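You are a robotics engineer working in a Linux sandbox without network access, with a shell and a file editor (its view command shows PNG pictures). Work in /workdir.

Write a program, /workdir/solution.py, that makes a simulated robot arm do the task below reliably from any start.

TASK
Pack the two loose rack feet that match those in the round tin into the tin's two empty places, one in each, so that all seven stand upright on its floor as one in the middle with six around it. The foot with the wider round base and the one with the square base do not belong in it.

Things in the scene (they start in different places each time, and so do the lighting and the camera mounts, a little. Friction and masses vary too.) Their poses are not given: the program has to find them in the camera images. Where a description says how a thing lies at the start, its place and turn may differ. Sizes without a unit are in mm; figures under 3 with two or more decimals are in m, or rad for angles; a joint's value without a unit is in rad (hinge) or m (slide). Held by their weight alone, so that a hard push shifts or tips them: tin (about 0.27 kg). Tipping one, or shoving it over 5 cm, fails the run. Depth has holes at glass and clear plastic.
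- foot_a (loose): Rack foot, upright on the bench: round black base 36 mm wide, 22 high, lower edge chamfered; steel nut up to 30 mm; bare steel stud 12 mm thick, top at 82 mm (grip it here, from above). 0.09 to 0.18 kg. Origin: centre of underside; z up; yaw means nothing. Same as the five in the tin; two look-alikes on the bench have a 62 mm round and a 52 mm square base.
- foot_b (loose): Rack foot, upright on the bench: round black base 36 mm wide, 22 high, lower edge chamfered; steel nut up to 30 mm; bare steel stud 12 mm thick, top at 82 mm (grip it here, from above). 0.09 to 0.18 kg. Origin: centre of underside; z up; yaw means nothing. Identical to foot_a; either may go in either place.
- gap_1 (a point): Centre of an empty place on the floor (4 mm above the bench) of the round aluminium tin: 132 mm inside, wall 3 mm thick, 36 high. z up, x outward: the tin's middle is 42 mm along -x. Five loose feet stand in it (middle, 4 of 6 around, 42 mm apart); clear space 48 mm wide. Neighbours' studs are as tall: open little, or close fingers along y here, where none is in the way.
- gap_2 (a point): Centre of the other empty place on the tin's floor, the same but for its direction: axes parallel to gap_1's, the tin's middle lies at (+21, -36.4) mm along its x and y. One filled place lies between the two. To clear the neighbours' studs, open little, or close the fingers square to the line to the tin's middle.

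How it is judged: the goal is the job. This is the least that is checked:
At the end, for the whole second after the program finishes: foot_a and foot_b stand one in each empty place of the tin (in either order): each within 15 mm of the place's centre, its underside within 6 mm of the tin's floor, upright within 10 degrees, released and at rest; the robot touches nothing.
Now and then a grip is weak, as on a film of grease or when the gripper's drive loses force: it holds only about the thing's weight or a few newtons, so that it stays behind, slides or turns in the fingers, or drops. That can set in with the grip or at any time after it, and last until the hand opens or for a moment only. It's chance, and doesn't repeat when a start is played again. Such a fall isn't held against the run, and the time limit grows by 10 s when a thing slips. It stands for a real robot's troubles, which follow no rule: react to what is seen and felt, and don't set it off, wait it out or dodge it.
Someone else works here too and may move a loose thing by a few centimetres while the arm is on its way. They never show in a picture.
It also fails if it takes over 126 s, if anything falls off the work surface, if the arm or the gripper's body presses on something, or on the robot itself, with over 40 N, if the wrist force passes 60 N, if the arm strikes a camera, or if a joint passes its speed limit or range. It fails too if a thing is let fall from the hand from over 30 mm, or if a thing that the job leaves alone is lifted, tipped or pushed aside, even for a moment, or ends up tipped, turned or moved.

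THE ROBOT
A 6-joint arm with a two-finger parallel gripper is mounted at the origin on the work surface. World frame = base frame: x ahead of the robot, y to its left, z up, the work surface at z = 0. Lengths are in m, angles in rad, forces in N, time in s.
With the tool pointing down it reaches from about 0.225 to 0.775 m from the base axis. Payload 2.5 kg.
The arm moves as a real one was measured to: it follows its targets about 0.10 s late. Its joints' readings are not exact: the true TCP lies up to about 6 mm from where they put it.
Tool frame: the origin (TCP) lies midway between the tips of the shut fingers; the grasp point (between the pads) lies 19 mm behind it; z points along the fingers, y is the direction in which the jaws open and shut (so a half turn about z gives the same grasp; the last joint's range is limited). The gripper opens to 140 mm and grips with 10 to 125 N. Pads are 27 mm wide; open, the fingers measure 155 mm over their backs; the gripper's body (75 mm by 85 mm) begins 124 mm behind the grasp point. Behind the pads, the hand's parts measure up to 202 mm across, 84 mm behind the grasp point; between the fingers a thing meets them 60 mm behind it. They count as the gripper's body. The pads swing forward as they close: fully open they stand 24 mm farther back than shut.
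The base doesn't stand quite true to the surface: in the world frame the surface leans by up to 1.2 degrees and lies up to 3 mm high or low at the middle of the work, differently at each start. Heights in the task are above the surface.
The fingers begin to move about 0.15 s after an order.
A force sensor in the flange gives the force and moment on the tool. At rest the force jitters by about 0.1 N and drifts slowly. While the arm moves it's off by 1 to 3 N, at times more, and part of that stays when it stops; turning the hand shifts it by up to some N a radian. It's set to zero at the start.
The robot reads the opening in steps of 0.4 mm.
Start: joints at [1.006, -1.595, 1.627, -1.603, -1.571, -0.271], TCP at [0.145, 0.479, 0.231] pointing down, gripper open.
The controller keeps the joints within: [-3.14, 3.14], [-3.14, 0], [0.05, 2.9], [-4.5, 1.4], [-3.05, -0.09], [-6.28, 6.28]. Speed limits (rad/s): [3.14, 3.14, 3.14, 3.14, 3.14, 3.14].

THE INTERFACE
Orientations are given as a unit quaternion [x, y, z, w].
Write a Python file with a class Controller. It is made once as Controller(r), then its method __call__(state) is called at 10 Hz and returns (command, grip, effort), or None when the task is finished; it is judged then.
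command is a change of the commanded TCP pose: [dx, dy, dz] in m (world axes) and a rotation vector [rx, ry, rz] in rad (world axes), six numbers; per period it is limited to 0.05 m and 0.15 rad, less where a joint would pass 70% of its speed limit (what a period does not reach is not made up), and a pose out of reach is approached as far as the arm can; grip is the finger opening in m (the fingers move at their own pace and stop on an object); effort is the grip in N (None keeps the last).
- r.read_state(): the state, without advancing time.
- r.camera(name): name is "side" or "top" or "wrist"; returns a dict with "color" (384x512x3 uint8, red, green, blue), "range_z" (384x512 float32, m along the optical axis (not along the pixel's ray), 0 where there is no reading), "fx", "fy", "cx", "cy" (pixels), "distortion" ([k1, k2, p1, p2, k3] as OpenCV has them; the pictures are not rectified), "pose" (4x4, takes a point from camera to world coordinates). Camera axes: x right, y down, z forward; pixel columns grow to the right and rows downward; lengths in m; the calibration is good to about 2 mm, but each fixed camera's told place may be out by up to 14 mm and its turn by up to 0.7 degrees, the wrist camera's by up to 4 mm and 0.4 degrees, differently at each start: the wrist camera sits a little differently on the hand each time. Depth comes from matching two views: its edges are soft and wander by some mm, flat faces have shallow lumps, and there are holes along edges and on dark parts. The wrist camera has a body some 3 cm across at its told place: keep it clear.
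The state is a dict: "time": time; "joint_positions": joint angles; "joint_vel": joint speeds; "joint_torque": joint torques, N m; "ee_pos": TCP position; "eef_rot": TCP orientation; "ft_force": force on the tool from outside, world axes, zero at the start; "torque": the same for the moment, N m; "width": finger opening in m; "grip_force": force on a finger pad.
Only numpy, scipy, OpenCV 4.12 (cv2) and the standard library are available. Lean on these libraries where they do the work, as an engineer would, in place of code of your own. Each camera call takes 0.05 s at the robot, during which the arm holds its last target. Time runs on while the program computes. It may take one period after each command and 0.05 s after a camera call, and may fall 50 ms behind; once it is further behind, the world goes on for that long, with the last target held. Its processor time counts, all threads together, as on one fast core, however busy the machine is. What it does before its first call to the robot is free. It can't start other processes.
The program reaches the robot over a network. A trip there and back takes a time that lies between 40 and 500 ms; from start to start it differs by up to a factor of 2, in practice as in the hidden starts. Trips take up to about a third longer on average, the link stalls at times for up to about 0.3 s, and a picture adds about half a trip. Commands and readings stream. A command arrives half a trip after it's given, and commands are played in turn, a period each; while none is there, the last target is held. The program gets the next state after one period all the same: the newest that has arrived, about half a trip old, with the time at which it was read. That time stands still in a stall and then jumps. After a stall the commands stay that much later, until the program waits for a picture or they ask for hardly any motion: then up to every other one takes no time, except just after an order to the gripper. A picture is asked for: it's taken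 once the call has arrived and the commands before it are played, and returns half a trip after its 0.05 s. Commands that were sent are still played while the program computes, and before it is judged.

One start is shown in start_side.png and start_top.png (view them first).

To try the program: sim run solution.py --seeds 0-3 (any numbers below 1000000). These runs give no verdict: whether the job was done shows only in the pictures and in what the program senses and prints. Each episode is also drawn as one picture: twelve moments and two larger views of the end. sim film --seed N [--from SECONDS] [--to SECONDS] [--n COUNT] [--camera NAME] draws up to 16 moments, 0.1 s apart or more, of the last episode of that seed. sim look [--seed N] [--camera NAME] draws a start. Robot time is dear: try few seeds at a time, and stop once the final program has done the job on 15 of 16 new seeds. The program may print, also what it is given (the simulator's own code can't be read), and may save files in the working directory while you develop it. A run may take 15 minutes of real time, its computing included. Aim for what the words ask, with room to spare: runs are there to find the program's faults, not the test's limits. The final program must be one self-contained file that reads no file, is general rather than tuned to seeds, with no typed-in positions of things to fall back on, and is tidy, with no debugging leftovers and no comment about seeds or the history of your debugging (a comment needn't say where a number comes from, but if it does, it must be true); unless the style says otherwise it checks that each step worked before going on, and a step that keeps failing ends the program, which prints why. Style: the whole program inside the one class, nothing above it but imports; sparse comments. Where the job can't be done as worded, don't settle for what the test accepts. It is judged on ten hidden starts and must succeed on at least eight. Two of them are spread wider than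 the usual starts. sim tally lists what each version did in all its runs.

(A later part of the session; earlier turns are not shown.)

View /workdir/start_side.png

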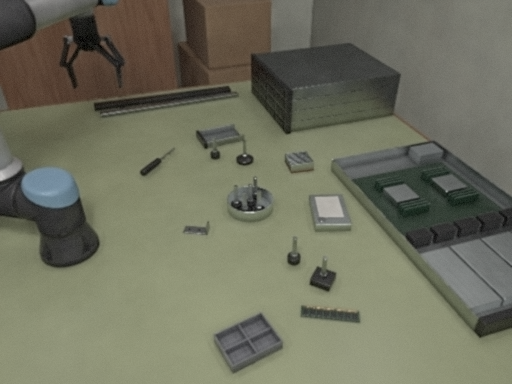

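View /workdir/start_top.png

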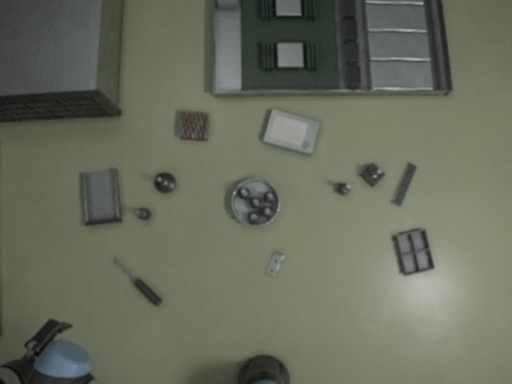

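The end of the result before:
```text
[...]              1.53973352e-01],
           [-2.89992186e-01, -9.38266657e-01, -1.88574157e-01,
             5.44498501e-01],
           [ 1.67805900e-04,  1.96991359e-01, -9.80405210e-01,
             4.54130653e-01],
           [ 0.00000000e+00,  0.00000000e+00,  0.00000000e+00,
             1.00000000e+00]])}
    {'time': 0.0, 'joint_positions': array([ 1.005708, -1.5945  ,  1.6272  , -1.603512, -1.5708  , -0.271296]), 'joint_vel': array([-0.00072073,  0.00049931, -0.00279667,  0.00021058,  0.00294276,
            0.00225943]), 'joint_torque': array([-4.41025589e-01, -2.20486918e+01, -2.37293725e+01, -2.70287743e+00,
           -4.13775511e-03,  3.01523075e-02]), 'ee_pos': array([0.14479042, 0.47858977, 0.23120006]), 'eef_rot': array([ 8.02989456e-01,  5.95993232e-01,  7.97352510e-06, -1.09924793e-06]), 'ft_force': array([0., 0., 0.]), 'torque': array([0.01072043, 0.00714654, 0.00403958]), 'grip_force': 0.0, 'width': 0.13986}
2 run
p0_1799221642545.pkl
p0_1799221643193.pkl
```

```bash
cd /workdir; cat > v0.py <<'E'
import pickle,glob,cv2,numpy as np
from scipy.spatial.transform import Rotation as R
def cloud(c):
    u,v=np.meshgrid(np.arange(512.),np.arange(384.))
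    K=np.array([[c['fx'],0,c['cx']],[0,c['fy'],c['cy']],[0,0,1]])
    n=cv2.undistortPoints(np.stack([u,v],-1).reshape(-1,1,2),K,c['distortion']).reshape(384,512,2)
    P=np.dstack([n,np.ones((384,512))])*c['range_z'][...,None]
    return P@c['pose'][:3,:3].T+c['pose'][:3,3]
def hv(c,lo=-.02,hi=.1):
    P=cloud(c); h=cv2.applyColorMap(np.clip((P[...,2]-lo)/(hi-lo)*255,0,255).astype('u1'),cv2.COLORMAP_TURBO); h[c['range_z']==0]=0
    return h
if __name__=='__main__':
  o=pickle.load(open(sorted(glob.glob('d/p0*'))[0],'rb'))
  st=o['st'];T=np.eye(4);T[:3,:3]=R.from_quat(st['eef_rot']).as_matrix();T[:3,3]=st['ee_pos']
  print(T,np.linalg.inv(T)@o['wrist']['pose'])
  rows=[np.hstack([o[n]['color'][...,::-1],hv(o[n])]) for n in['top','side','wrist']]
  rows[0]=cv2.resize(np.hstack([o['top']['color'][80:272,110:366,::-1],hv(o['top'])[80:272,110:366]]),None,fx=2,fy=2)
  cv2.imwrite('m.png',cv2.resize(np.vstack(rows),None,fx=1.4,fy=1.4))
E
python3 v0.py
```

View /workdir/m.png

```text
[[ 2.89584134e-01  9.57152563e-01  1.14950245e-05  1.44790425e-01]
 [ 9.57152563e-01 -2.89584134e-01  1.12697030e-05  4.78589765e-01]
 [ 1.41156018e-05  7.73896500e-06 -1.00000000e+00  2.31200061e-01]
 [ 0.00000000e+00  0.00000000e+00  0.00000000e+00  1.00000000e+00]] [[-4.26347782e-04 -9.80402340e-01 -1.97005253e-01  6.57470921e-02]
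 [ 9.99999896e-01 -4.49527614e-04  7.29431677e-05 -1.02949363e-02]
 [-1.60072954e-04 -1.97005201e-01  9.80402430e-01 -2.22929744e-01]
 [ 0.00000000e+00  0.00000000e+00  0.00000000e+00  1.00000000e+00]]
```

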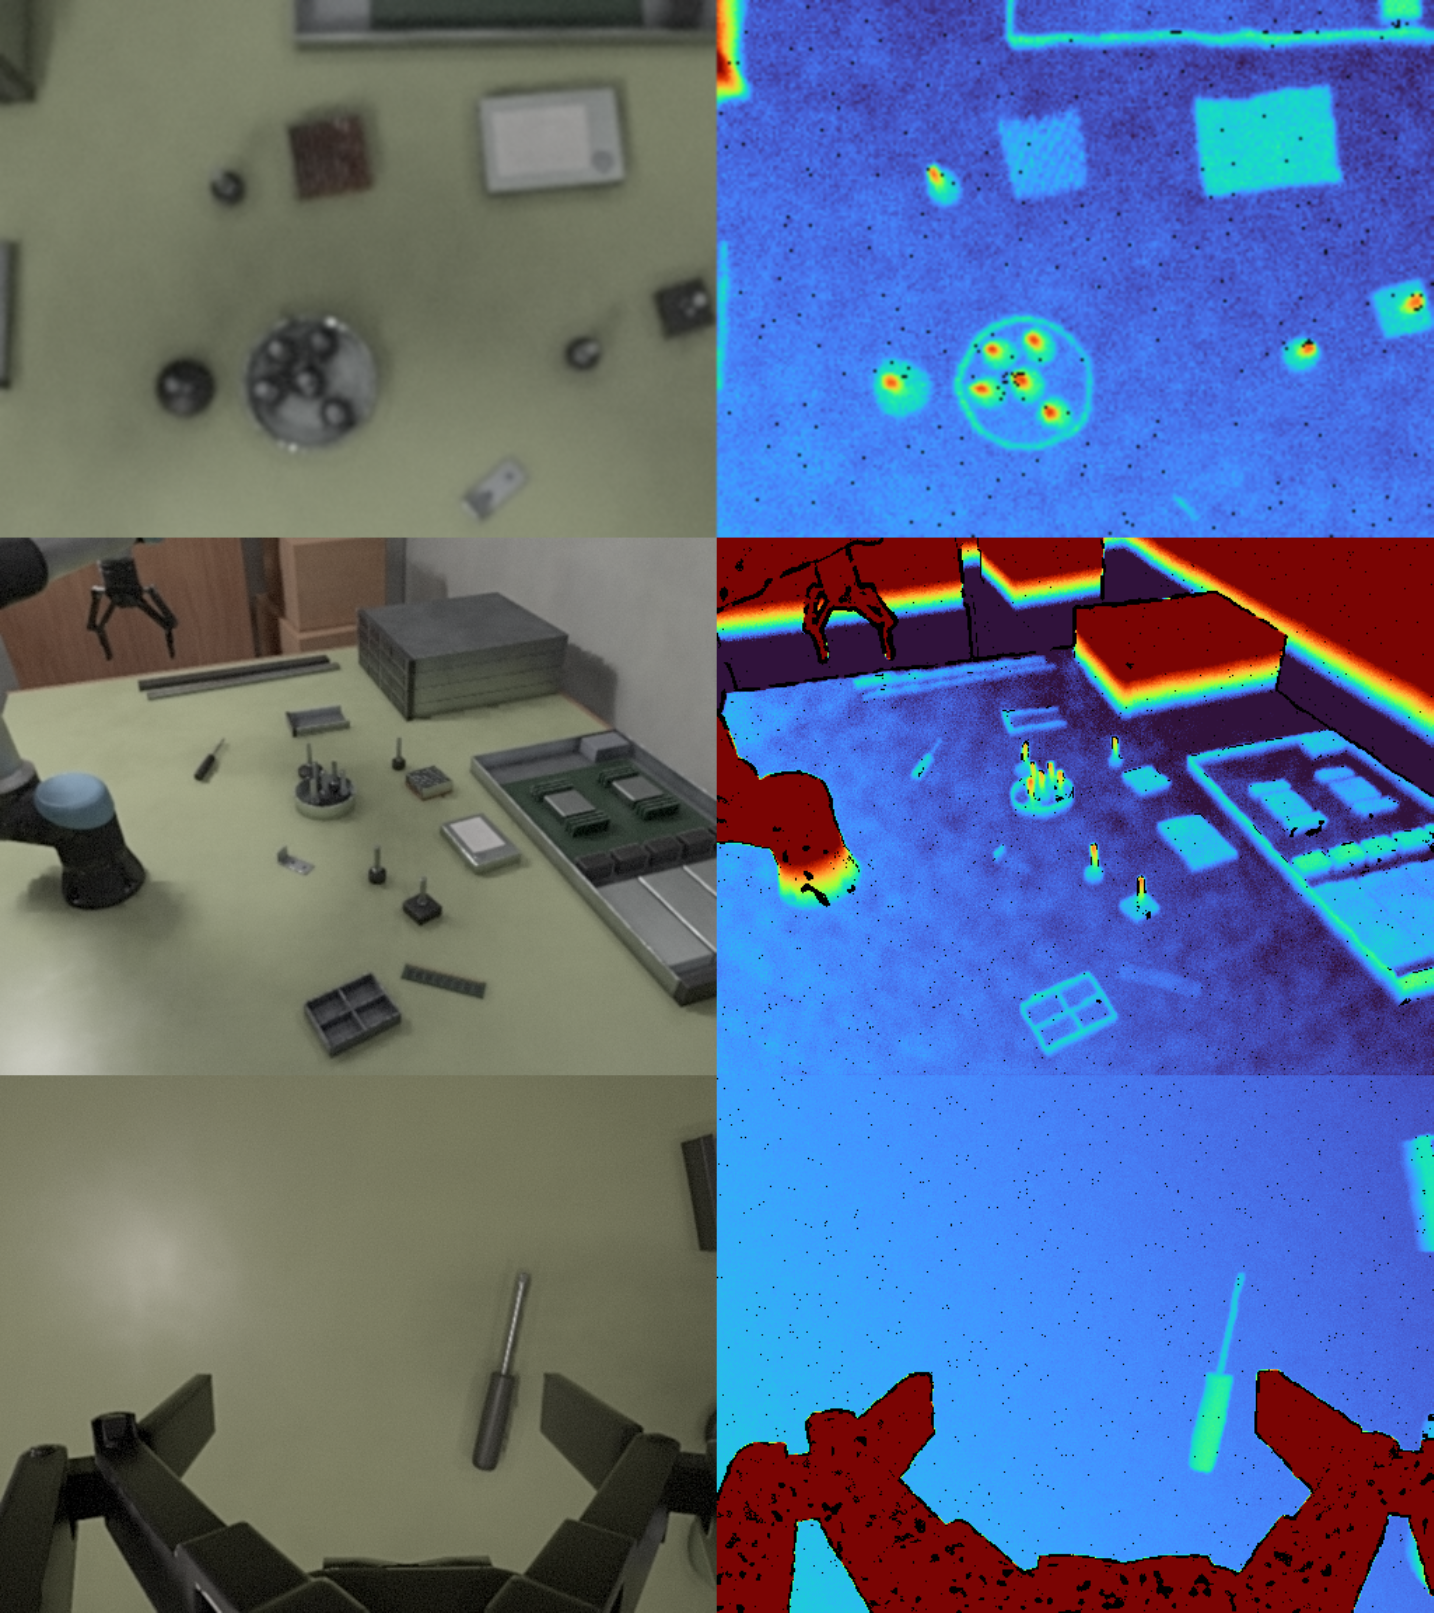

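```bash
cd /workdir; cat > p1.py <<'E'
import numpy as np, pickle, time, cv2
from scipy.spatial.transform import Rotation as R
from scipy import ndimage as ndi
class Controller:
    def __init__(s,r):
        s.r=r; s.g=s.run(); s.grip=.14; s.eff=40; s.log=[]; s.pics=[]; s.name='/workdir/d/p1_%d.pkl'%(time.time()*1000)
    def __call__(s,st):
        s.st=st
        c=next(s.g,None)
        if c is None:
            pickle.dump((s.log,s.pics),open(s.name,'wb')); print(s.name); return None
        s.log.append((st,s.p.copy(),s.yaw,s.grip))
        return c,s.grip,s.eff
    def hold(s,n):
        for _ in range(n): yield np.zeros(6)
    def move(s,p,yaw=None,v=.3):
        yaw=s.yaw if yaw is None else yaw
        d=np.array(p)-s.p; a=yaw-s.yaw; L=np.linalg.norm(d)
        n=int(max(1.5*L/v,np.sqrt(6*L/1.),1.5*abs(a)/1.4,.2)*10)+1
        t=np.linspace(0,1,n+1)
        for k in np.diff(3*t*t-2*t**3):
            s.p=s.p+d*k; s.yaw+=a*k
            yield np.r_[d*k,0,0,a*k]
    def look(s,n,tag):
        yield from s.hold(3)
        c=s.r.camera(n); st=s.r.read_state(); s.pics.append((tag,c,st))
        print(tag,st['time'],(st['ee_pos']-s.p).round(4),st['width'],st['ft_force'].round(2))
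        u,v=np.meshgrid(np.arange(512.),np.arange(384.))
        K=np.array([[c['fx'],0,c['cx']],[0,c['fy'],c['cy']],[0,0,1]])
        m=cv2.undistortPoints(np.stack([u,v],-1).reshape(-1,1,2),K,c['distortion']).reshape(384,512,2)
        P=(np.dstack([m,np.ones((384,512))])*c['range_z'][...,None])@c['pose'][:3,:3].T+c['pose'][:3,3]
        ok=c['range_z']>0
        Q=P[::4,::4][ok[::4,::4]]; Q=Q[(abs(Q[:,2])<.04)&(np.hypot(Q[:,0],Q[:,1])<.8)]
        w=np.array([0,0,np.median(Q[:,2])]);A=np.c_[Q[:,:2],np.ones(len(Q))]
        for t in(.02,.01,.006,.004,.004):
            k=abs(A@w-Q[:,2])<t; w=np.linalg.lstsq(A[k],Q[k,2],rcond=None)[0]
        h=np.where(ok,P[...,2]-P[...,:2]@w[:2]-w[2],0)
        lab,N=ndi.label(h>.055); S=[]
        for i,sl in enumerate(ndi.find_objects(lab)):
            k=lab[sl]==i+1; q=P[sl][k]; hh=h[sl][k]
            if len(q)>3 and hh.max()<.1 and np.ptp(q[:,:2],axis=0).max()<.035 and .25<np.hypot(*q[0,:2])<.78: S.append(q[hh>hh.max()-.012,:2].mean(0))
        print('  plane',w.round(4),np.round(S,4).tolist())
        return P,h,w,np.array(S)
    def run(s):
        s.p=s.st['ee_pos'].copy(); M=R.from_quat(s.st['eef_rot']).as_matrix(); s.yaw=np.arctan2(M[1,0],M[0,0])
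        P,h,w,S=yield from s.look('top','top')
        D=np.linalg.norm(S[:,None]-S,axis=2); c=S[np.argmax((D<.055).sum(1))]
        loose=[q for q in S if np.linalg.norm(q-c)>.08]
        vol=[np.clip(h[np.linalg.norm(P[...,:2]-q,axis=2)<.035],0,.022).mean() for q in loose]; print(vol)
        feet=[loose[i] for i in np.argsort(vol)[:2]]
        yield from s.move([*c,.125])
        C=[]
        for k in range(3):
            if k: yield from s.move(s.p,s.yaw-np.pi/2)
            P,h,w,S=yield from s.look('wrist','tin%d'%k)
            S=S[np.linalg.norm(S-c,axis=1)<.07]; C.append(S)
        e=(C[2].mean(0)-C[0].mean(0))/2; S=C[2]-e; e=complex(*e)*np.exp(-1j*s.yaw); print('e',e)
        S=S@[1,1j]; c=S[np.argmin(abs(S-S.mean()))]; ring=(S-c)[abs(S-c)>.01]
        a=np.angle((ring**6).sum())/6+np.arange(6)*np.pi/3
        gaps=[x for x in a if abs(ring-.042*np.exp(1j*x)).min()>.02]
        for f,a in zip(feet,gaps):
            yaw=(a+2*np.pi)%(2*np.pi)-np.pi
            s.grip=.05
            f=complex(*f); o=f-.03*np.exp(1j*yaw)
            yield from s.move([o.real,o.imag,.125],yaw)
            for k in range(2):
                P,h,w,S=yield from s.look('wrist','foot%d'%k)
                S=S@[1,1j]-e*np.exp(1j*yaw)
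                if len(S): f=S[np.argmin(abs(S-f))]
                z=w@[f.real,f.imag,1]
                yield from s.move([f.real,f.imag,z+(.1,.042)[k]],v=.15)
            yield from s.look('wrist','around')
            s.grip=0; yield from s.hold(10)
            yield from s.look('wrist','gripped')
            yield from s.move(s.p+[0,0,.1],v=.15)
            yield from s.look('wrist','lifted')
            g=c+.042*np.exp(1j*a); o=c+.11*np.exp(1j*a)
            yield from s.move([o.real,o.imag,s.p[2]],v=.2)
            yield from s.move(s.p-[0,0,.045],v=.15)
            P,h,w,S=yield from s.look('wrist','outside')
            z=w@[g.real,g.imag,1]
            yield from s.move([g.real,g.imag,z+.042+.05],v=.1)
            yield from s.look('wrist','over')
            yield from s.move([g.real,g.imag,z+.042+.004],v=.04)
            yield from s.look('wrist','down')
            for _ in range(5):
                yield from s.move(s.p-[0,0,.001]); yield from s.hold(4)
                print(s.st['ft_force'].round(1),s.st['ee_pos'][2]-z)
                if s.st['ft_force'][2]>8: break
            s.grip=.03; yield from s.hold(8)
            yield from s.move([g.real,g.imag,.125],v=.15)
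            yield from s.look('wrist','after')
        s.grip=.14; yield from s.move([c.real,c.imag,.125]); yield from s.hold(10)
        yield from s.look('wrist','end')
E
sim run p1.py --seeds 0-1
```

```text
seed 0: ran (67.03 s, 0.13 s of it while the program computed)
  peaks (forces smoothed over 0.04 s; joint_speed as a share of its limit): {'wrist_N': 18.35, 'joint_speed': 0.44}
  printed:
    top 0.875 [-0.  0.  0.] 0.13986 [0.06 0.16 0.05]
      plane [-0.0035  0.0131  0.0094] [[0.6545, 0.0275], [0.6308, 0.0613], [0.614, 0.0214], [0.609, -0.2447], [0.5942, -0.0179], [0.5883, 0.0544], [0.5892, 0.3652], [0.4652, -0.2222], [0.4647, 0.3197]]
    [np.float64(0.016474636297820477), np.float64(0.00760223945717672), np.float64(0.014377442632149144), np.float64(0.007870022482082089)]
    tin0 5.5667 [-0.  0. -0.] 0.13986 [-0.61  0.19 -0.06]
      plane [-0.0138  0.0165  0.0077] [[0.6214, 0.0607], [0.5806, 0.0557], [0.6463, 0.0278], [0.6057, 0.0225], [0.5893, -0.0157]]
    tin1 8.3583 [-0.  0.  0.] 0.13986 [ 6.49 -9.61  0.06]
      plane [-0.0075  0.0215  0.0037] [[0.6434, 0.0278], [0.6182, 0.0606], [0.6023, 0.0227], [0.586, -0.0159], [0.5771, 0.0558]]
    tin2 11.45 [-0.  0.  0.] 0.13986 [ -3.76 -16.22  -0.07]
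      plane [-0.0029  0.015   0.001 ] [[0.5863, -0.0122], [0.6027, 0.0257], [0.6433, 0.0309], [0.5769, 0.0584], [0.6184, 0.064]]
    e (-0.0010599228290147898-0.001976653285014025j)
    foot0 14.975 [-0.  0.  0.] 0.049896 [ 6.75 -6.89 -0.13]
      plane [-0.0123  0.0178  0.0038] [[0.5714, 0.365], [0.4495, 0.3167]]
    foot1 16.5917 [-0.  0. -0.] 0.049896 [ 6.32 -6.34  0.28]
      plane [-0.0126  0.0179  0.0041] [[0.5718, 0.3649], [0.4698, 0.3237]]
    around 18.3 [0. 0. 0.] 0.049896 [ 7.13 -6.35  0.47]
      plane [-0.0153  0.0193  0.0053] [[0.5722, 0.3644]]
    gripped 20.55 [0.0001 0.0001 0.0002] 0.010206000000000002 [ 7.04 -5.8   2.  ]
      plane [-0.0184  0.0191  0.0073] []
    lifted 22.8167 [-0.0001 -0.     -0.0001] 0.010206000000000002 [ 6.83 -5.78 -1.84]
      plane [-0.0127  0.0177  0.0043] [[0.4829, 0.3263]]
    outside 27.425 [-0.0001  0.     -0.0001] 0.010206000000000002 [ 6.95 -6.   -0.91]
      plane [-0.0083  0.022   0.0036] [[0.6384, 0.0296], [0.6169, 0.0624], [0.6007, 0.0244], [0.5756, 0.0572], [0.585, -0.0133]]
    over 29.7083 [-0.0001  0.     -0.0001] 0.010206000000000002 [ 6.27 -6.22 -1.09]
      plane [-0.0095  0.0213  0.0046] [[0.6431, 0.0281], [0.6183, 0.061], [0.6025, 0.0228], [0.5775, 0.0554], [0.5862, -0.0154]]
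    down 32.7583 [ 0.0003 -0.0001  0.0006] 0.010206000000000002 [ 4.69 -6.15  8.42]
      plane [-0.0089  0.0213  0.0042] [[0.6429, 0.0278], [0.6183, 0.0603], [0.6022, 0.0226], [0.5775, 0.0552], [0.5861, -0.0154]]
    [ 4.  -5.9 12.4] 0.0464836586860677
    after 36.3417 [-0.  0.  0.] 0.029862000000000003 [ 6.47 -6.32 -0.17]
      plane [-0.0094  0.0213  0.0045] [[0.643, 0.0282], [0.618, 0.0614], [0.6019, 0.023], [0.5773, 0.0558], [0.586, -0.0152], [0.5629, 0.0154]]
    foot0 39.7667 [ 0. -0.  0.] 0.049896 [-7.49 -2.41 -0.09]
      plane [-0.0145  0.0106  0.0067] [[0.4506, 0.32]]
    foot1 41.6 [-0. -0. -0.] 0.049896 [-6.84 -2.21 -0.16]
      plane [-0.0141  0.0114  0.006 ] [[0.4505, 0.3204]]
    around 43.2667 [-0.  0. -0.] 0.049896 [-7.83 -2.1   0.2 ]
      plane [-0.0136  0.0132  0.0052] [[0.4506, 0.3205]]
    gripped 45.5083 [0.0001 0.     0.0002] 0.010206000000000002 [-7.83 -2.15  1.82]
      plane [-0.0139  0.0132  0.0053] []
    lifted 47.7583 [-0.0001 -0.     -0.0002] 0.010206000000000002 [-7.61 -1.93 -2.1 ]
      plane [-0.0142  0.0104  0.0063] []
    outside 52.8917 [-0.0001  0.     -0.0002] 0.010206000000000002 [-7.43 -1.99 -1.38]
      plane [-0.0119  0.0148  0.0075] [[0.5829, 0.0524], [0.6215, 0.0603], [0.5664, 0.0146], [0.6059, 0.0222], [0.5897, -0.0162], [0.6463, 0.027]]
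    over 55.2417 [-0.0001  0.     -0.0002] 0.010206000000000002 [-7.39 -2.07 -1.78]
      plane [-0.0118  0.013   0.0067] [[0.5812, 0.057], [0.6215, 0.062], [0.5668, 0.0167], [0.6059, 0.0241], [0.5902, -0.0139], [0.6471, 0.0291]]
    down 58.1667 [-0.0001  0.     -0.0002] 0.010206000000000002 [-7.7  -2.17 -1.41]
      plane [-0.0117  0.0132  0.0067] [[0.5811, 0.0567], [0.6216, 0.0618], [0.5669, 0.0166], [0.6059, 0.024], [0.5901, -0.0139], [0.647, 0.029]]
    [-8.4 -2.   1.6] 0.04568471691953334
    [-10.1  -2.2   8.4] 0.04553432840593731
    after 62.5 [0. 0. 0.] 0.029862000000000003 [-7.16 -1.92 -0.44]
      plane [-0.0123  0.0128  0.007 ] [[0.5809, 0.0568], [0.6217, 0.0618], [0.5666, 0.0167], [0.606, 0.024], [0.59, -0.014], [0.6468, 0.0292], [0.6329, -0.0087]]
    end 65.425 [-0.  0.  0.] 0.13986 [-7.29 -2.42 -0.18]
      plane [-0.0123  0.012   0.0068] [[0.5811, 0.0577], [0.6221, 0.0631], [0.5668, 0.0176], [0.606, 0.0251], [0.59, -0.0138], [0.6474, 0.0301], [0.6329, -0.0083], [0.4678, -0.221]]
    /workdir/d/p1_1799221737203.pkl
seed 1: ran (55.54 s, 0.16 s of it while the program computed)
  peaks (forces smoothed over 0.04 s; joint_speed as a share of its limit): {'wrist_N': 22.4, 'joint_speed': 0.6}
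  printed:
    top 0.6333 [ 0. -0. -0.] 0.13986 [-0.07  0.15 -0.12]
      plane [-0.0213  0.0084  0.0064] [[0.6749, 0.2219], [0.5356, -0.2587], [0.5039, 0.121], [0.4954, 0.1623], [0.4895, -0.152], [0.4658, 0.1356], [0.4632, 0.2655], [0.4566, 0.1752], [0.4328, 0.1054]]
    [np.float64(0.007831044078850359), np.float64(0.01626684754554793), np.float64(0.007239916042078056), np.float64(0.013584467138102522)]
    tin0 4.0667 [-0.  0. -0.] 0.13986 [ 0.01  0.86 -0.13]
      plane [-0.0272  0.0009  0.0088] [[0.6773, 0.2093], [0.4678, 0.2502], [0.4631, 0.1608], [0.5026, 0.1484], [0.4721, 0.1204], [0.5112, 0.1077], [0.4416, 0.0921]]
    tin1 6.6 [ 0. -0. -0.] 0.13986 [-8.53  1.87 -0.06]
      plane [-0.0267  0.0033  0.0083] [[0.513, 0.1098], [0.5036, 0.1504], [0.4735, 0.122], [0.4644, 0.1623], [0.4424, 0.0935], [0.3243, 0.1083]]
    tin2 9.15 [-0.  0. -0.] 0.13986 [-7.09  9.84  0.14]
      plane [-0.0239  0.003   0.0071] [[0.4446, 0.093], [0.5148, 0.1085], [0.4751, 0.1209], [0.5055, 0.1493], [0.466, 0.1616], [0.4715, 0.2508]]
    e (-0.000822229890517872+0.0013665002636532697j)
    foot0 11.7333 [0. 0. 0.] 0.049896 [-7.7   1.75 -0.07]
      plane [-0.0232  0.0081  0.0085] [[0.5477, -0.2677], [0.4992, -0.1598], [0.4379, 0.0933]]
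    foot1 13.1667 [-0. -0. -0.] 0.049896 [-8.4   1.7   0.31]
      plane [-0.0234  0.0082  0.009 ] [[0.5479, -0.2684], [0.4992, -0.1605], [0.4382, 0.0895]]
    around 14.6583 [-0. -0. -0.] 0.049896 [-8.1   1.46  0.26]
      plane [-0.023   0.0078  0.0089] [[0.5477, -0.2686], [0.4992, -0.1609]]
    gripped 16.5083 [ 0.0001 -0.0001  0.0001] 0.010206000000000002 [-7.96  1.2   1.45]
      plane [-0.0232  0.0078  0.0089] [[0.5475, -0.2687]]
    lifted 18.5083 [-0.0001  0.     -0.0001] 0.010206000000000002 [-7.85  0.88 -1.39]
      plane [-0.0235  0.008   0.009 ] [[0.548, -0.2683], [0.5068, 0.1058], [0.4678, 0.1179]]
    outside 22.525 [-0.0001 -0.     -0.0001] 0.010206000000000002 [-8.07  1.04 -0.5 ]
      plane [-0.0248  0.002   0.007 ] [[0.5076, 0.113], [0.5024, 0.1522], [0.4719, 0.1243], [0.4422, 0.0965], [0.4632, 0.1647], [0.4682, 0.2538]]
    over 24.425 [-0.0001 -0.     -0.0001] 0.010206000000000002 [-8.46  1.36 -1.27]
      plane [-0.0268  0.0032  0.0082] [[0.5126, 0.1102], [0.5031, 0.1504], [0.4731, 0.1227], [0.4637, 0.1627], [0.4428, 0.0947], [0.4689, 0.2524]]
    down 27.0917 [0.0002 0.     0.0004] 0.010206000000000002 [-9.85  1.34  7.81]
      plane [-0.0265  0.0032  0.0082] [[0.5123, 0.1103], [0.5032, 0.1503], [0.4731, 0.1224], [0.4642, 0.1626], [0.443, 0.0947], [0.4687, 0.2521]]
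    [-13.    1.5  22.1] 0.04615457197494994
    after 30.3333 [ 0. -0. -0.] 0.029862000000000003 [-8.29  1.27 -0.31]
      plane [-0.0265  0.0033  0.008 ] [[0.5125, 0.1106], [0.5033, 0.1509], [0.473, 0.1228], [0.4637, 0.1631], [0.4424, 0.0946], [0.4343, 0.1347], [0.4684, 0.2532], [0.4209, 0.1544]]
    foot0 33.4917 [ 0. -0. -0.] 0.049896 [1.28 2.31 0.09]
      plane [-0.027  -0.0006  0.0106] [[0.472, 0.2456], [0.6812, 0.2053], [0.4694, 0.1566], [0.5067, 0.1437], [0.4765, 0.1155], [0.5158, 0.1034]]
    foot1 34.8083 [ 0. -0. -0.] 0.049896 [1.95 2.46 0.67]
      plane [-0.0268 -0.0009  0.0106] [[0.4749, 0.2461], [0.6816, 0.2054], [0.5068, 0.1437], [0.4784, 0.1158], [0.5155, 0.1029]]
    around 36.15 [-0. -0. -0.] 0.049896 [1.78 2.35 0.64]
      plane [-0.0268 -0.0009  0.0107] [[0.6815, 0.205], [0.5192, 0.1037]]
    gripped 38.0917 [0.0002 0.     0.0003] 0.010206000000000002 [1.38 2.2  3.33]
      plane [-0.0268 -0.0009  0.0107] [[0.5191, 0.1034]]
    lifted 40.0917 [-0.0001 -0.     -0.0002] 0.010206000000000002 [ 1.72  2.44 -1.9 ]
      plane [-0.0269 -0.0007  0.0106] [[0.472, 0.2459], [0.4684, 0.1564], [0.5068, 0.1437], [0.4759, 0.1151], [0.5159, 0.1037], [0.4481, 0.0863]]
    outside 43.775 [-0.0001  0.     -0.0001] 0.010206000000000002 [ 2.03  2.56 -1.03]
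      plane [-0.0259  0.0034  0.0088] [[0.4619, 0.1541], [0.4324, 0.1299], [0.501, 0.1459], [0.4708, 0.1177], [0.4402, 0.09], [0.5099, 0.1055]]
    over 45.6833 [-0.0001  0.     -0.0001] 0.010206000000000002 [ 2.38  2.01 -1.07]
      plane [-0.026   0.0014  0.0086] [[0.4626, 0.1595], [0.4331, 0.1312], [0.5018, 0.1471], [0.4717, 0.1191], [0.4414, 0.091], [0.5113, 0.1066]]
    down 48.2917 [-0.0001  0.     -0.0001] 0.010206000000000002 [ 2.15  2.77 -0.46]
      plane [-0.0261  0.0015  0.0088] [[0.4628, 0.1591], [0.5016, 0.1468], [0.4333, 0.1312], [0.4715, 0.119], [0.4413, 0.091], [0.5109, 0.1066]]
    [-1.2  2.7 12.2] 0.045530499734683864
    after 51.45 [ 0. -0.  0.] 0.029862000000000003 [ 2.09  2.29 -0.3 ]
      plane [-0.0263  0.0017  0.0086] [[0.4628, 0.1596], [0.5022, 0.1472], [0.4328, 0.1312], [0.4716, 0.1194], [0.4415, 0.091], [0.5117, 0.1066], [0.4835, 0.0784]]
    end 54.025 [ 0. -0.  0.] 0.13986 [2.01 1.85 0.49]
      plane [-0.0266  0.001   0.0085] [[0.4679, 0.2488], [0.463, 0.1601], [0.4339, 0.132], [0.5028, 0.1476], [0.4722, 0.1196], [0.4418, 0.0913], [0.512, 0.107], [0.4838, 0.0793]]
    /workdir/d/p1_1799221737178.pkl
seed 0 drawn, picture: /workdir/pics/film_4_0.png
seed 1 drawn, picture: /workdir/pics/film_4_1.png
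2 run
```

```bash
cd /workdir; cat > v1.py <<'E'
from v0 import *
import sys
log,pics=pickle.load(open(sys.argv[1],'rb'))
I=[]
for k in map(int,sys.argv[2:]):
    t,c,st=pics[k]; z=0.0
    a=np.hstack([c['color'][...,::-1],hv(c,-.01,.15)]); cv2.putText(a,f'{k} {t}',(5,20),0,.7,(255,255,255),2); I.append(a)
if len(I)%2: I.append(I[0]*0)
cv2.imwrite('m.png',np.vstack([np.hstack(I[i:i+2]) for i in range(0,len(I),2)]))
E
python3 v1.py d/p1_1799221737178.pkl 1 4 5 6 7 8 9 10
```

View /workdir/m.png

View /workdir/pics/film_4_1.png

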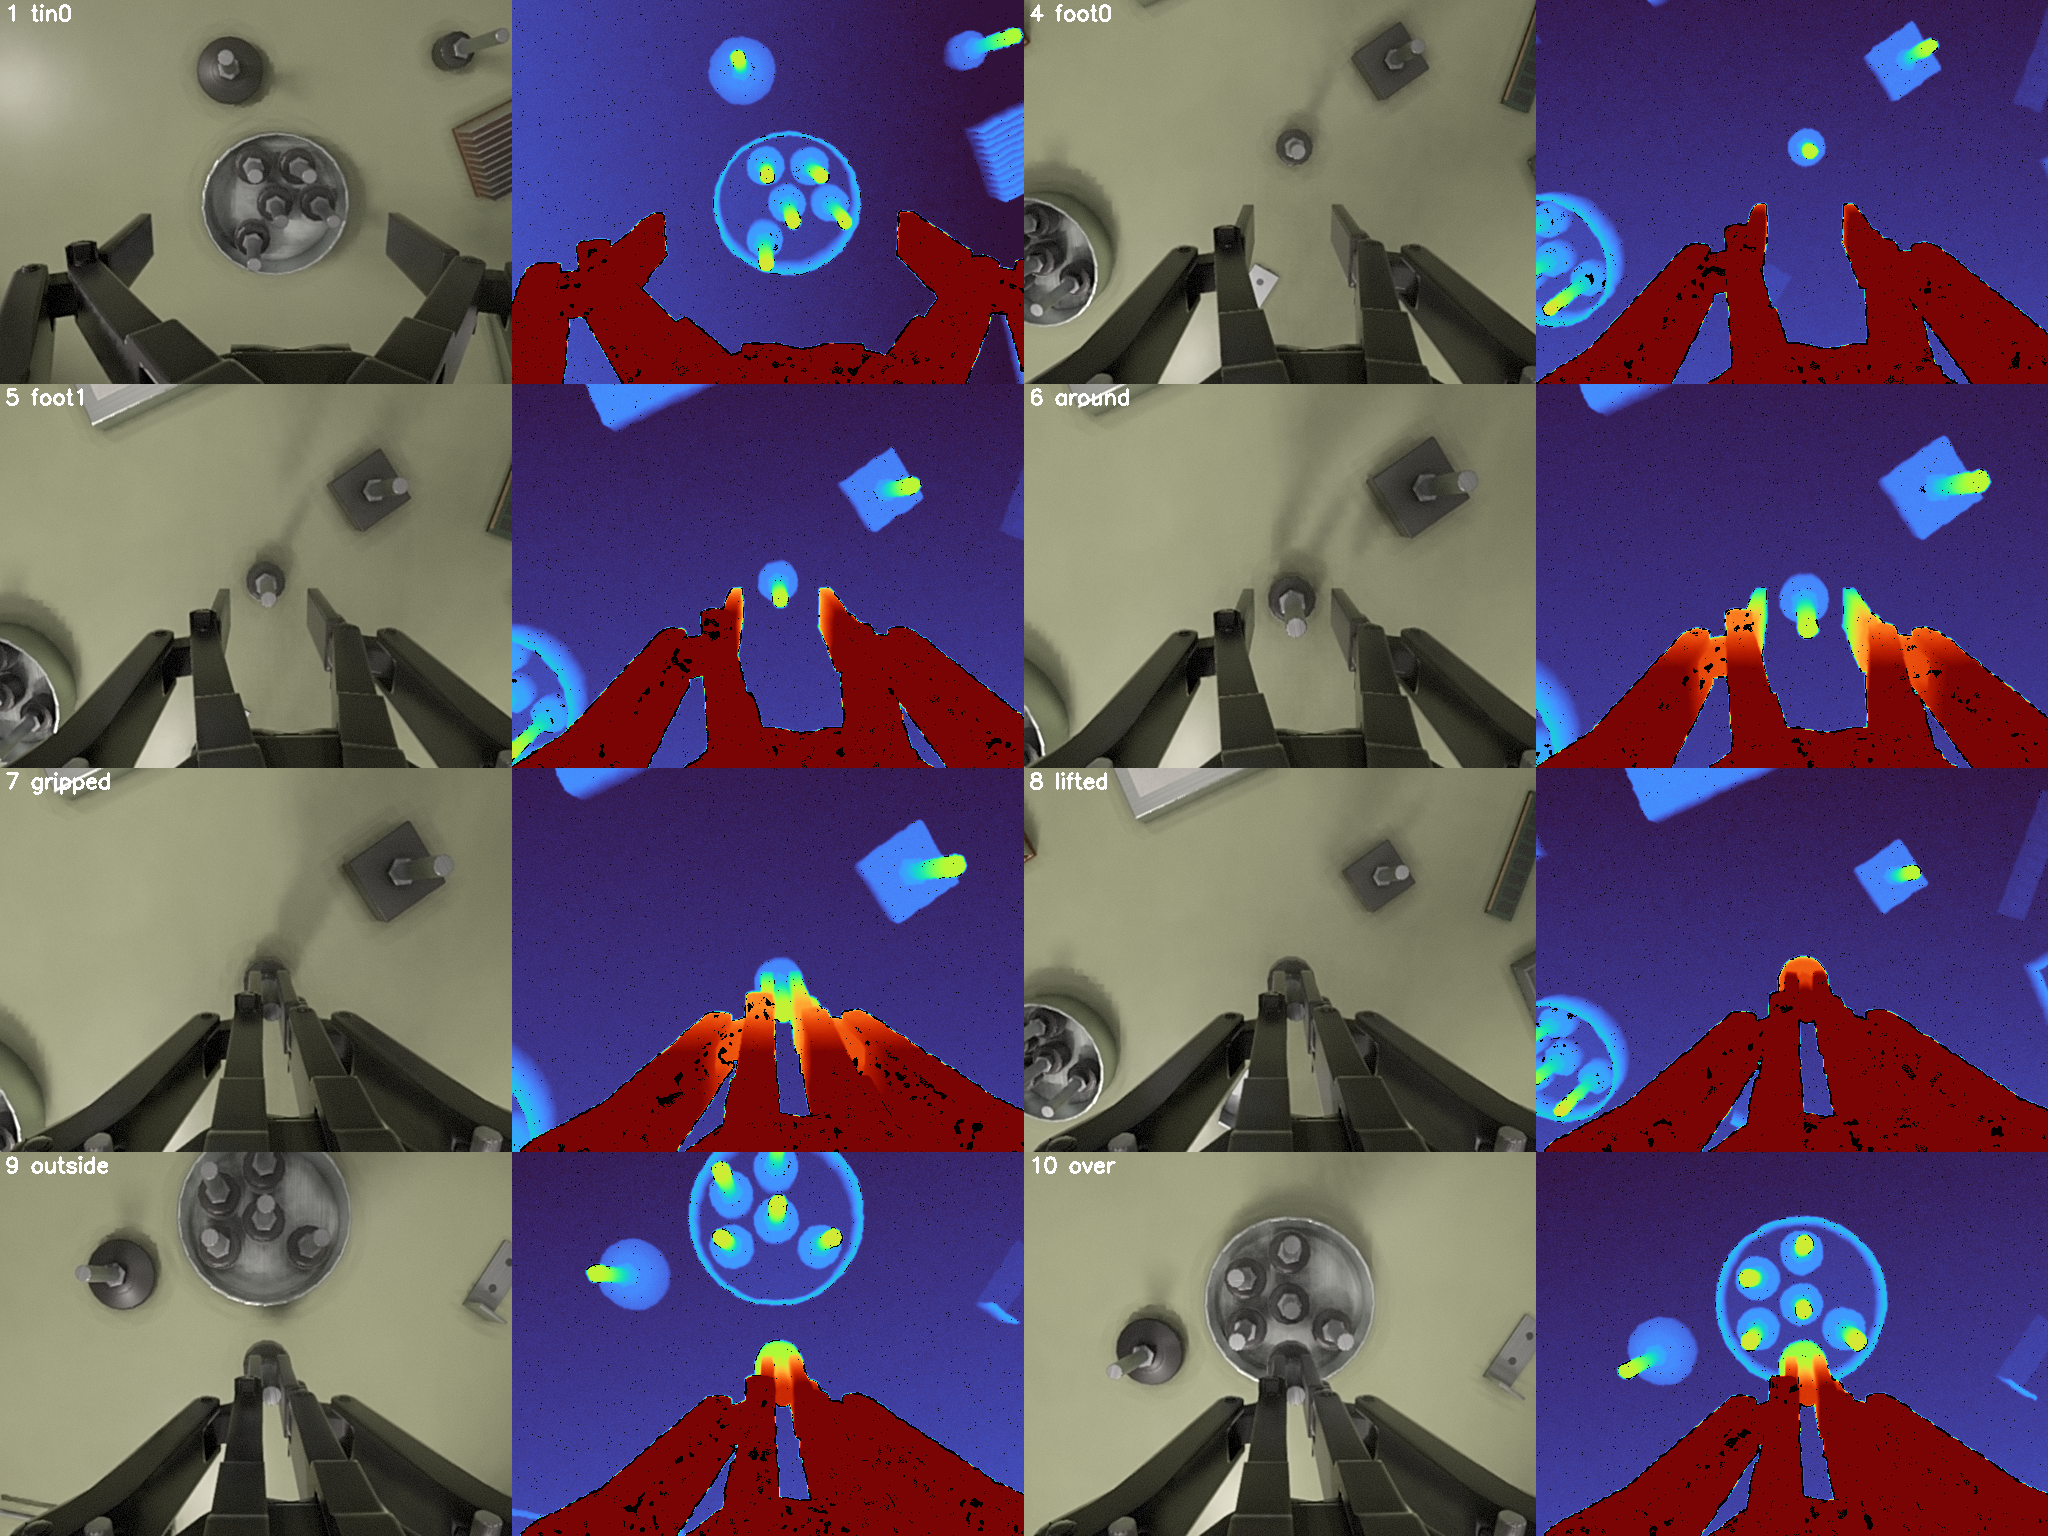

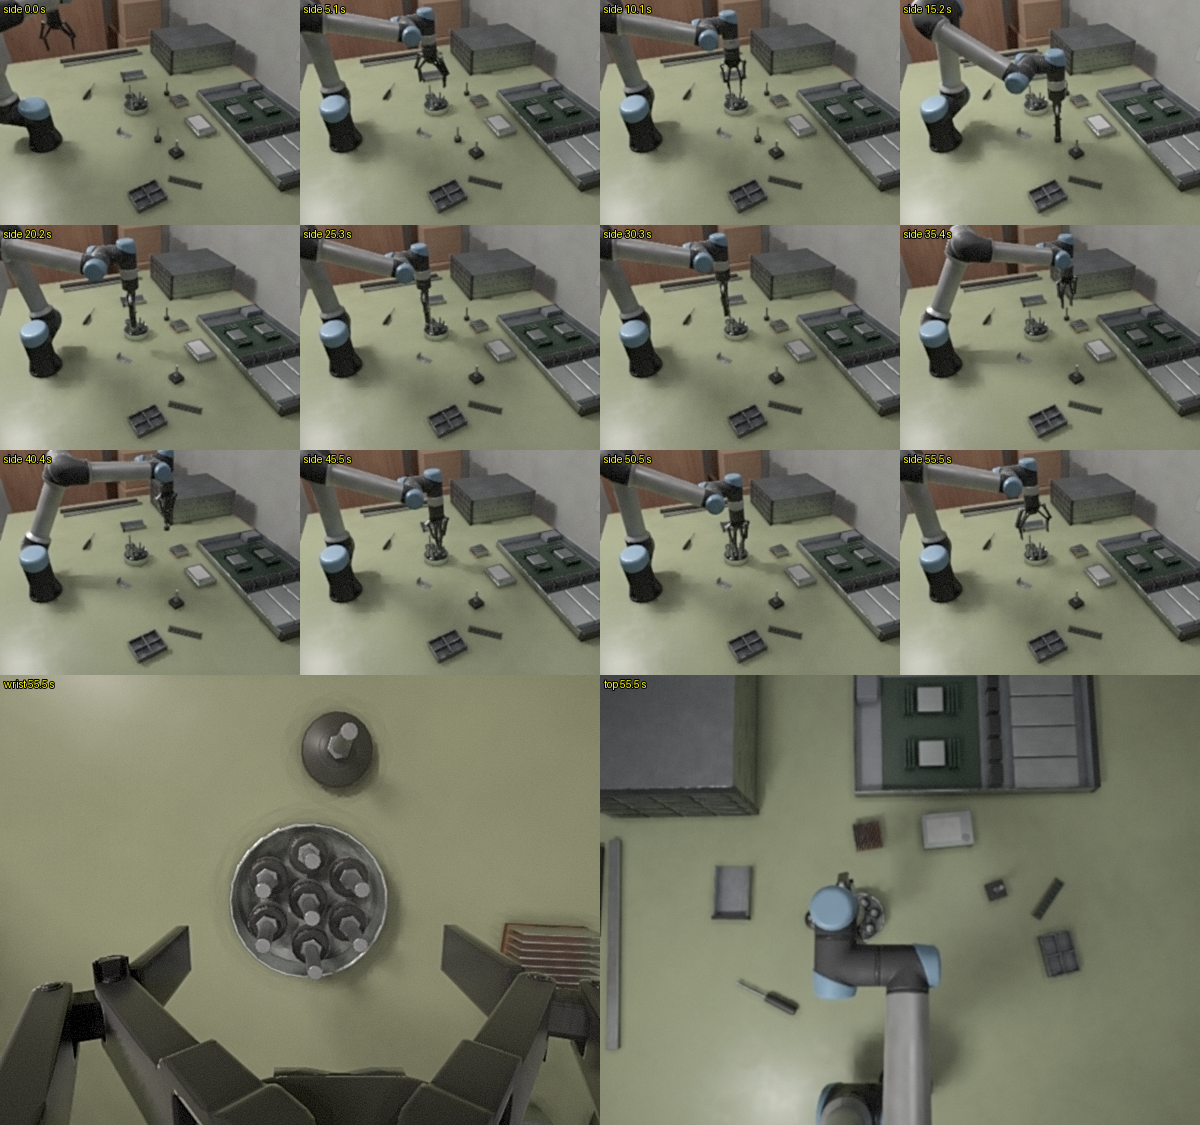

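```bash
cd /workdir; cat > v2.py <<'E'
from v0 import *
rows=[]
for f in sorted(glob.glob('d/p1*')):
  log,pics=pickle.load(open(f,'rb'))
  row=[]
  for t,c,st in pics:
    if t not in('around','gripped','lifted','over'): continue
    Q=(cloud(c)[c['range_z']>0]-st['ee_pos'])@R.from_quat(st['eef_rot']).as_matrix()
    im=np.full((480,240,3),255,'u1')
    q=Q[(abs(Q[:,1])<.005)]
    for x,y,z in q: cv2.circle(im,(int(120+x*2500),int(200+z*2500)),0,(0,0,0))
    q=Q[(abs(Q[:,2]-.02)<.005)]
    for x,y,z in q:
        if abs(y)<.03: cv2.circle(im,(int(120+x*2500),int(400+y*2500)),0,(255,0,0))
    cv2.line(im,(120,0),(120,480),(0,0,255));cv2.line(im,(0,200),(240,200),(0,0,255));cv2.line(im,(0,400),(240,400),(0,0,255));cv2.putText(im,t,(5,15),0,.5,0)
    row.append(im)
  rows.append(np.hstack(row))
  for st,p,y,g in log[118:175]: 
    if f.endswith('178.pkl'): print(round(st['time'],2),g,round(st['width'],4),round(st['grip_force'],1),st['ft_force'].round(1),round(st['ee_pos'][2],4),round(p[2],4))
cv2.imwrite('m.png',np.vstack(rows))
E
python3 v2.py
```

View /workdir/m.png

```text
15.53 0 0.0102 39.4 [-7.9  1.3  1.3] 0.0381 0.038
15.64 0 0.0102 39.4 [-8.   1.3  1.4] 0.0381 0.038
15.74 0 0.0102 39.4 [-7.9  1.4  1.5] 0.0381 0.038
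15.85 0 0.0102 39.4 [-7.8  1.4  1.6] 0.0381 0.038
15.94 0 0.0102 39.4 [-7.8  1.3  1.6] 0.0381 0.0403
16.57 0 0.0102 39.4 [-8.1  1.3  1.4] 0.0381 0.0467
16.67 0 0.0102 39.4 [-7.9  1.3  1.3] 0.0381 0.0563
16.77 0 0.0102 39.4 [-8.1  1.2  1.4] 0.0381 0.068
16.93 0 0.0102 39.4 [-7.9  1.4 -1. ] 0.0388 0.0812
17.03 0 0.0102 39.4 [-7.6  1.2 -1.5] 0.0423 0.0948
17.13 0 0.0102 39.4 [-8.3  1.9 -1.7] 0.0495 0.1079
17.23 0 0.0102 39.4 [-7.7  1.  -2.2] 0.0596 0.1197
17.31 0 0.0102 39.4 [-7.4  1.1 -0.7] 0.0661 0.1293
17.41 0 0.0102 39.3 [-8.4  0.9 -3.1] 0.0717 0.1357
17.51 0 0.0102 39.4 [-7.7  1.  -2.4] 0.0838 0.138
17.62 0 0.0102 39.4 [-8.4  1.5 -1.4] 0.0994 0.138
17.72 0 0.0102 39.4 [-7.3  2.2 -1.6] 0.111 0.138
17.82 0 0.0102 39.4 [-7.8  1.4 -2.1] 0.1221 0.138
17.92 0 0.0102 39.4 [-7.5  1.5 -1.4] 0.1307 0.138
18.62 0 0.0102 39.4 [-7.8  0.9 -1.5] 0.1379 0.138
18.71 0 0.0102 39.4 [-7.9  0.9 -1.4] 0.1379 0.138
18.81 0 0.0102 39.4 [-7.7  1.  -1.5] 0.1379 0.138
18.93 0 0.0102 39.4 [-7.8  1.  -1.2] 0.1379 0.138
19.01 0 0.0102 39.4 [-7.8  0.3 -1.3] 0.1379 0.138
19.12 0 0.0102 39.4 [-8.   0.4 -1.5] 0.1378 0.138
19.22 0 0.0102 39.4 [-7.4  0.4 -1. ] 0.1379 0.138
19.32 0 0.0102 39.4 [-7.6 -0.1 -1.1] 0.1379 0.138
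19.42 0 0.0102 39.4 [-7.7  0.8 -1. ] 0.1379 0.138
19.48 0 0.0102 39.4 [-8.1 -0.  -1.3] 0.1379 0.138
19.57 0 0.0102 39.4 [-7.5  0.8 -1.3] 0.1379 0.138
19.62 0 0.0102 39.4 [-8.3  0.7 -1. ] 0.1379 0.138
19.73 0 0.0102 39.4 [-8.   0.8 -1.1] 0.1379 0.138
19.87 0 0.0102 39.4 [-7.5  0.5 -1.2] 0.138 0.138
19.93 0 0.0102 39.4 [-7.9  0.4 -1.8] 0.138 0.138
20.09 0 0.0102 39.4 [-8.   1.1 -1.8] 0.1379 0.138
20.21 0 0.0102 39.4 [-8.1  1.7 -0.8] 0.1379 0.138
20.31 0 0.0102 39.3 [-7.8  0.9 -1.8] 0.1379 0.138
20.42 0 0.0102 39.3 [-7.4  1.4 -1.9] 0.138 0.138
20.52 0 0.0102 39.3 [-7.5  1.4 -0.9] 0.138 0.138
20.62 0 0.0102 39.3 [-8.4 -0.5 -1.2] 0.138 0.138
20.72 0 0.0102 39.3 [-7.5  0.6 -0.8] 0.138 0.138
20.82 0 0.0102 39.3 [-8.2  0.8 -0.8] 0.1379 0.138
20.89 0 0.0102 39.3 [-8.6 -0.4 -1.2] 0.1379 0.138
20.98 0 0.0102 39.3 [-7.7  0.9 -1.3] 0.1379 0.138
21.06 0 0.0102 39.3 [-8.1  0.6 -0.9] 0.1379 0.1347
21.19 0 0.0102 39.3 [-8.   1.5 -1.7] 0.1379 0.1263
21.3 0 0.0102 39.3 [-7.7  1.4 -1. ] 0.1379 0.1155
21.4 0 0.0102 39.3 [-8.2  1.1 -1. ] 0.1379 0.1047
21.45 0 0.0102 39.3 [-7.9  1.  -0.9] 0.1379 0.0963
21.6 0 0.0102 39.3 [-8.4  0.7  0.1] 0.1349 0.093
21.72 0 0.0102 39.3 [-7.9  1.1  0.6] 0.1263 0.093
21.81 0 0.0102 39.3 [-8.1  1.4  0.2] 0.1169 0.093
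21.91 0 0.0102 39.3 [-8.8  0.7 -1.1] 0.1063 0.093
21.98 0 0.0102 39.3 [-8.2  0.9 -2.1] 0.0998 0.0929
22.58 0 0.0102 39.3 [-8.   1.1 -0.6] 0.0929 0.0926
22.73 0 0.0102 39.3 [-7.8  1.3 -0.6] 0.0929 0.0922
22.82 0 0.0102 39.3 [-7.9  1.1 -0.4] 0.0929 0.0917
```

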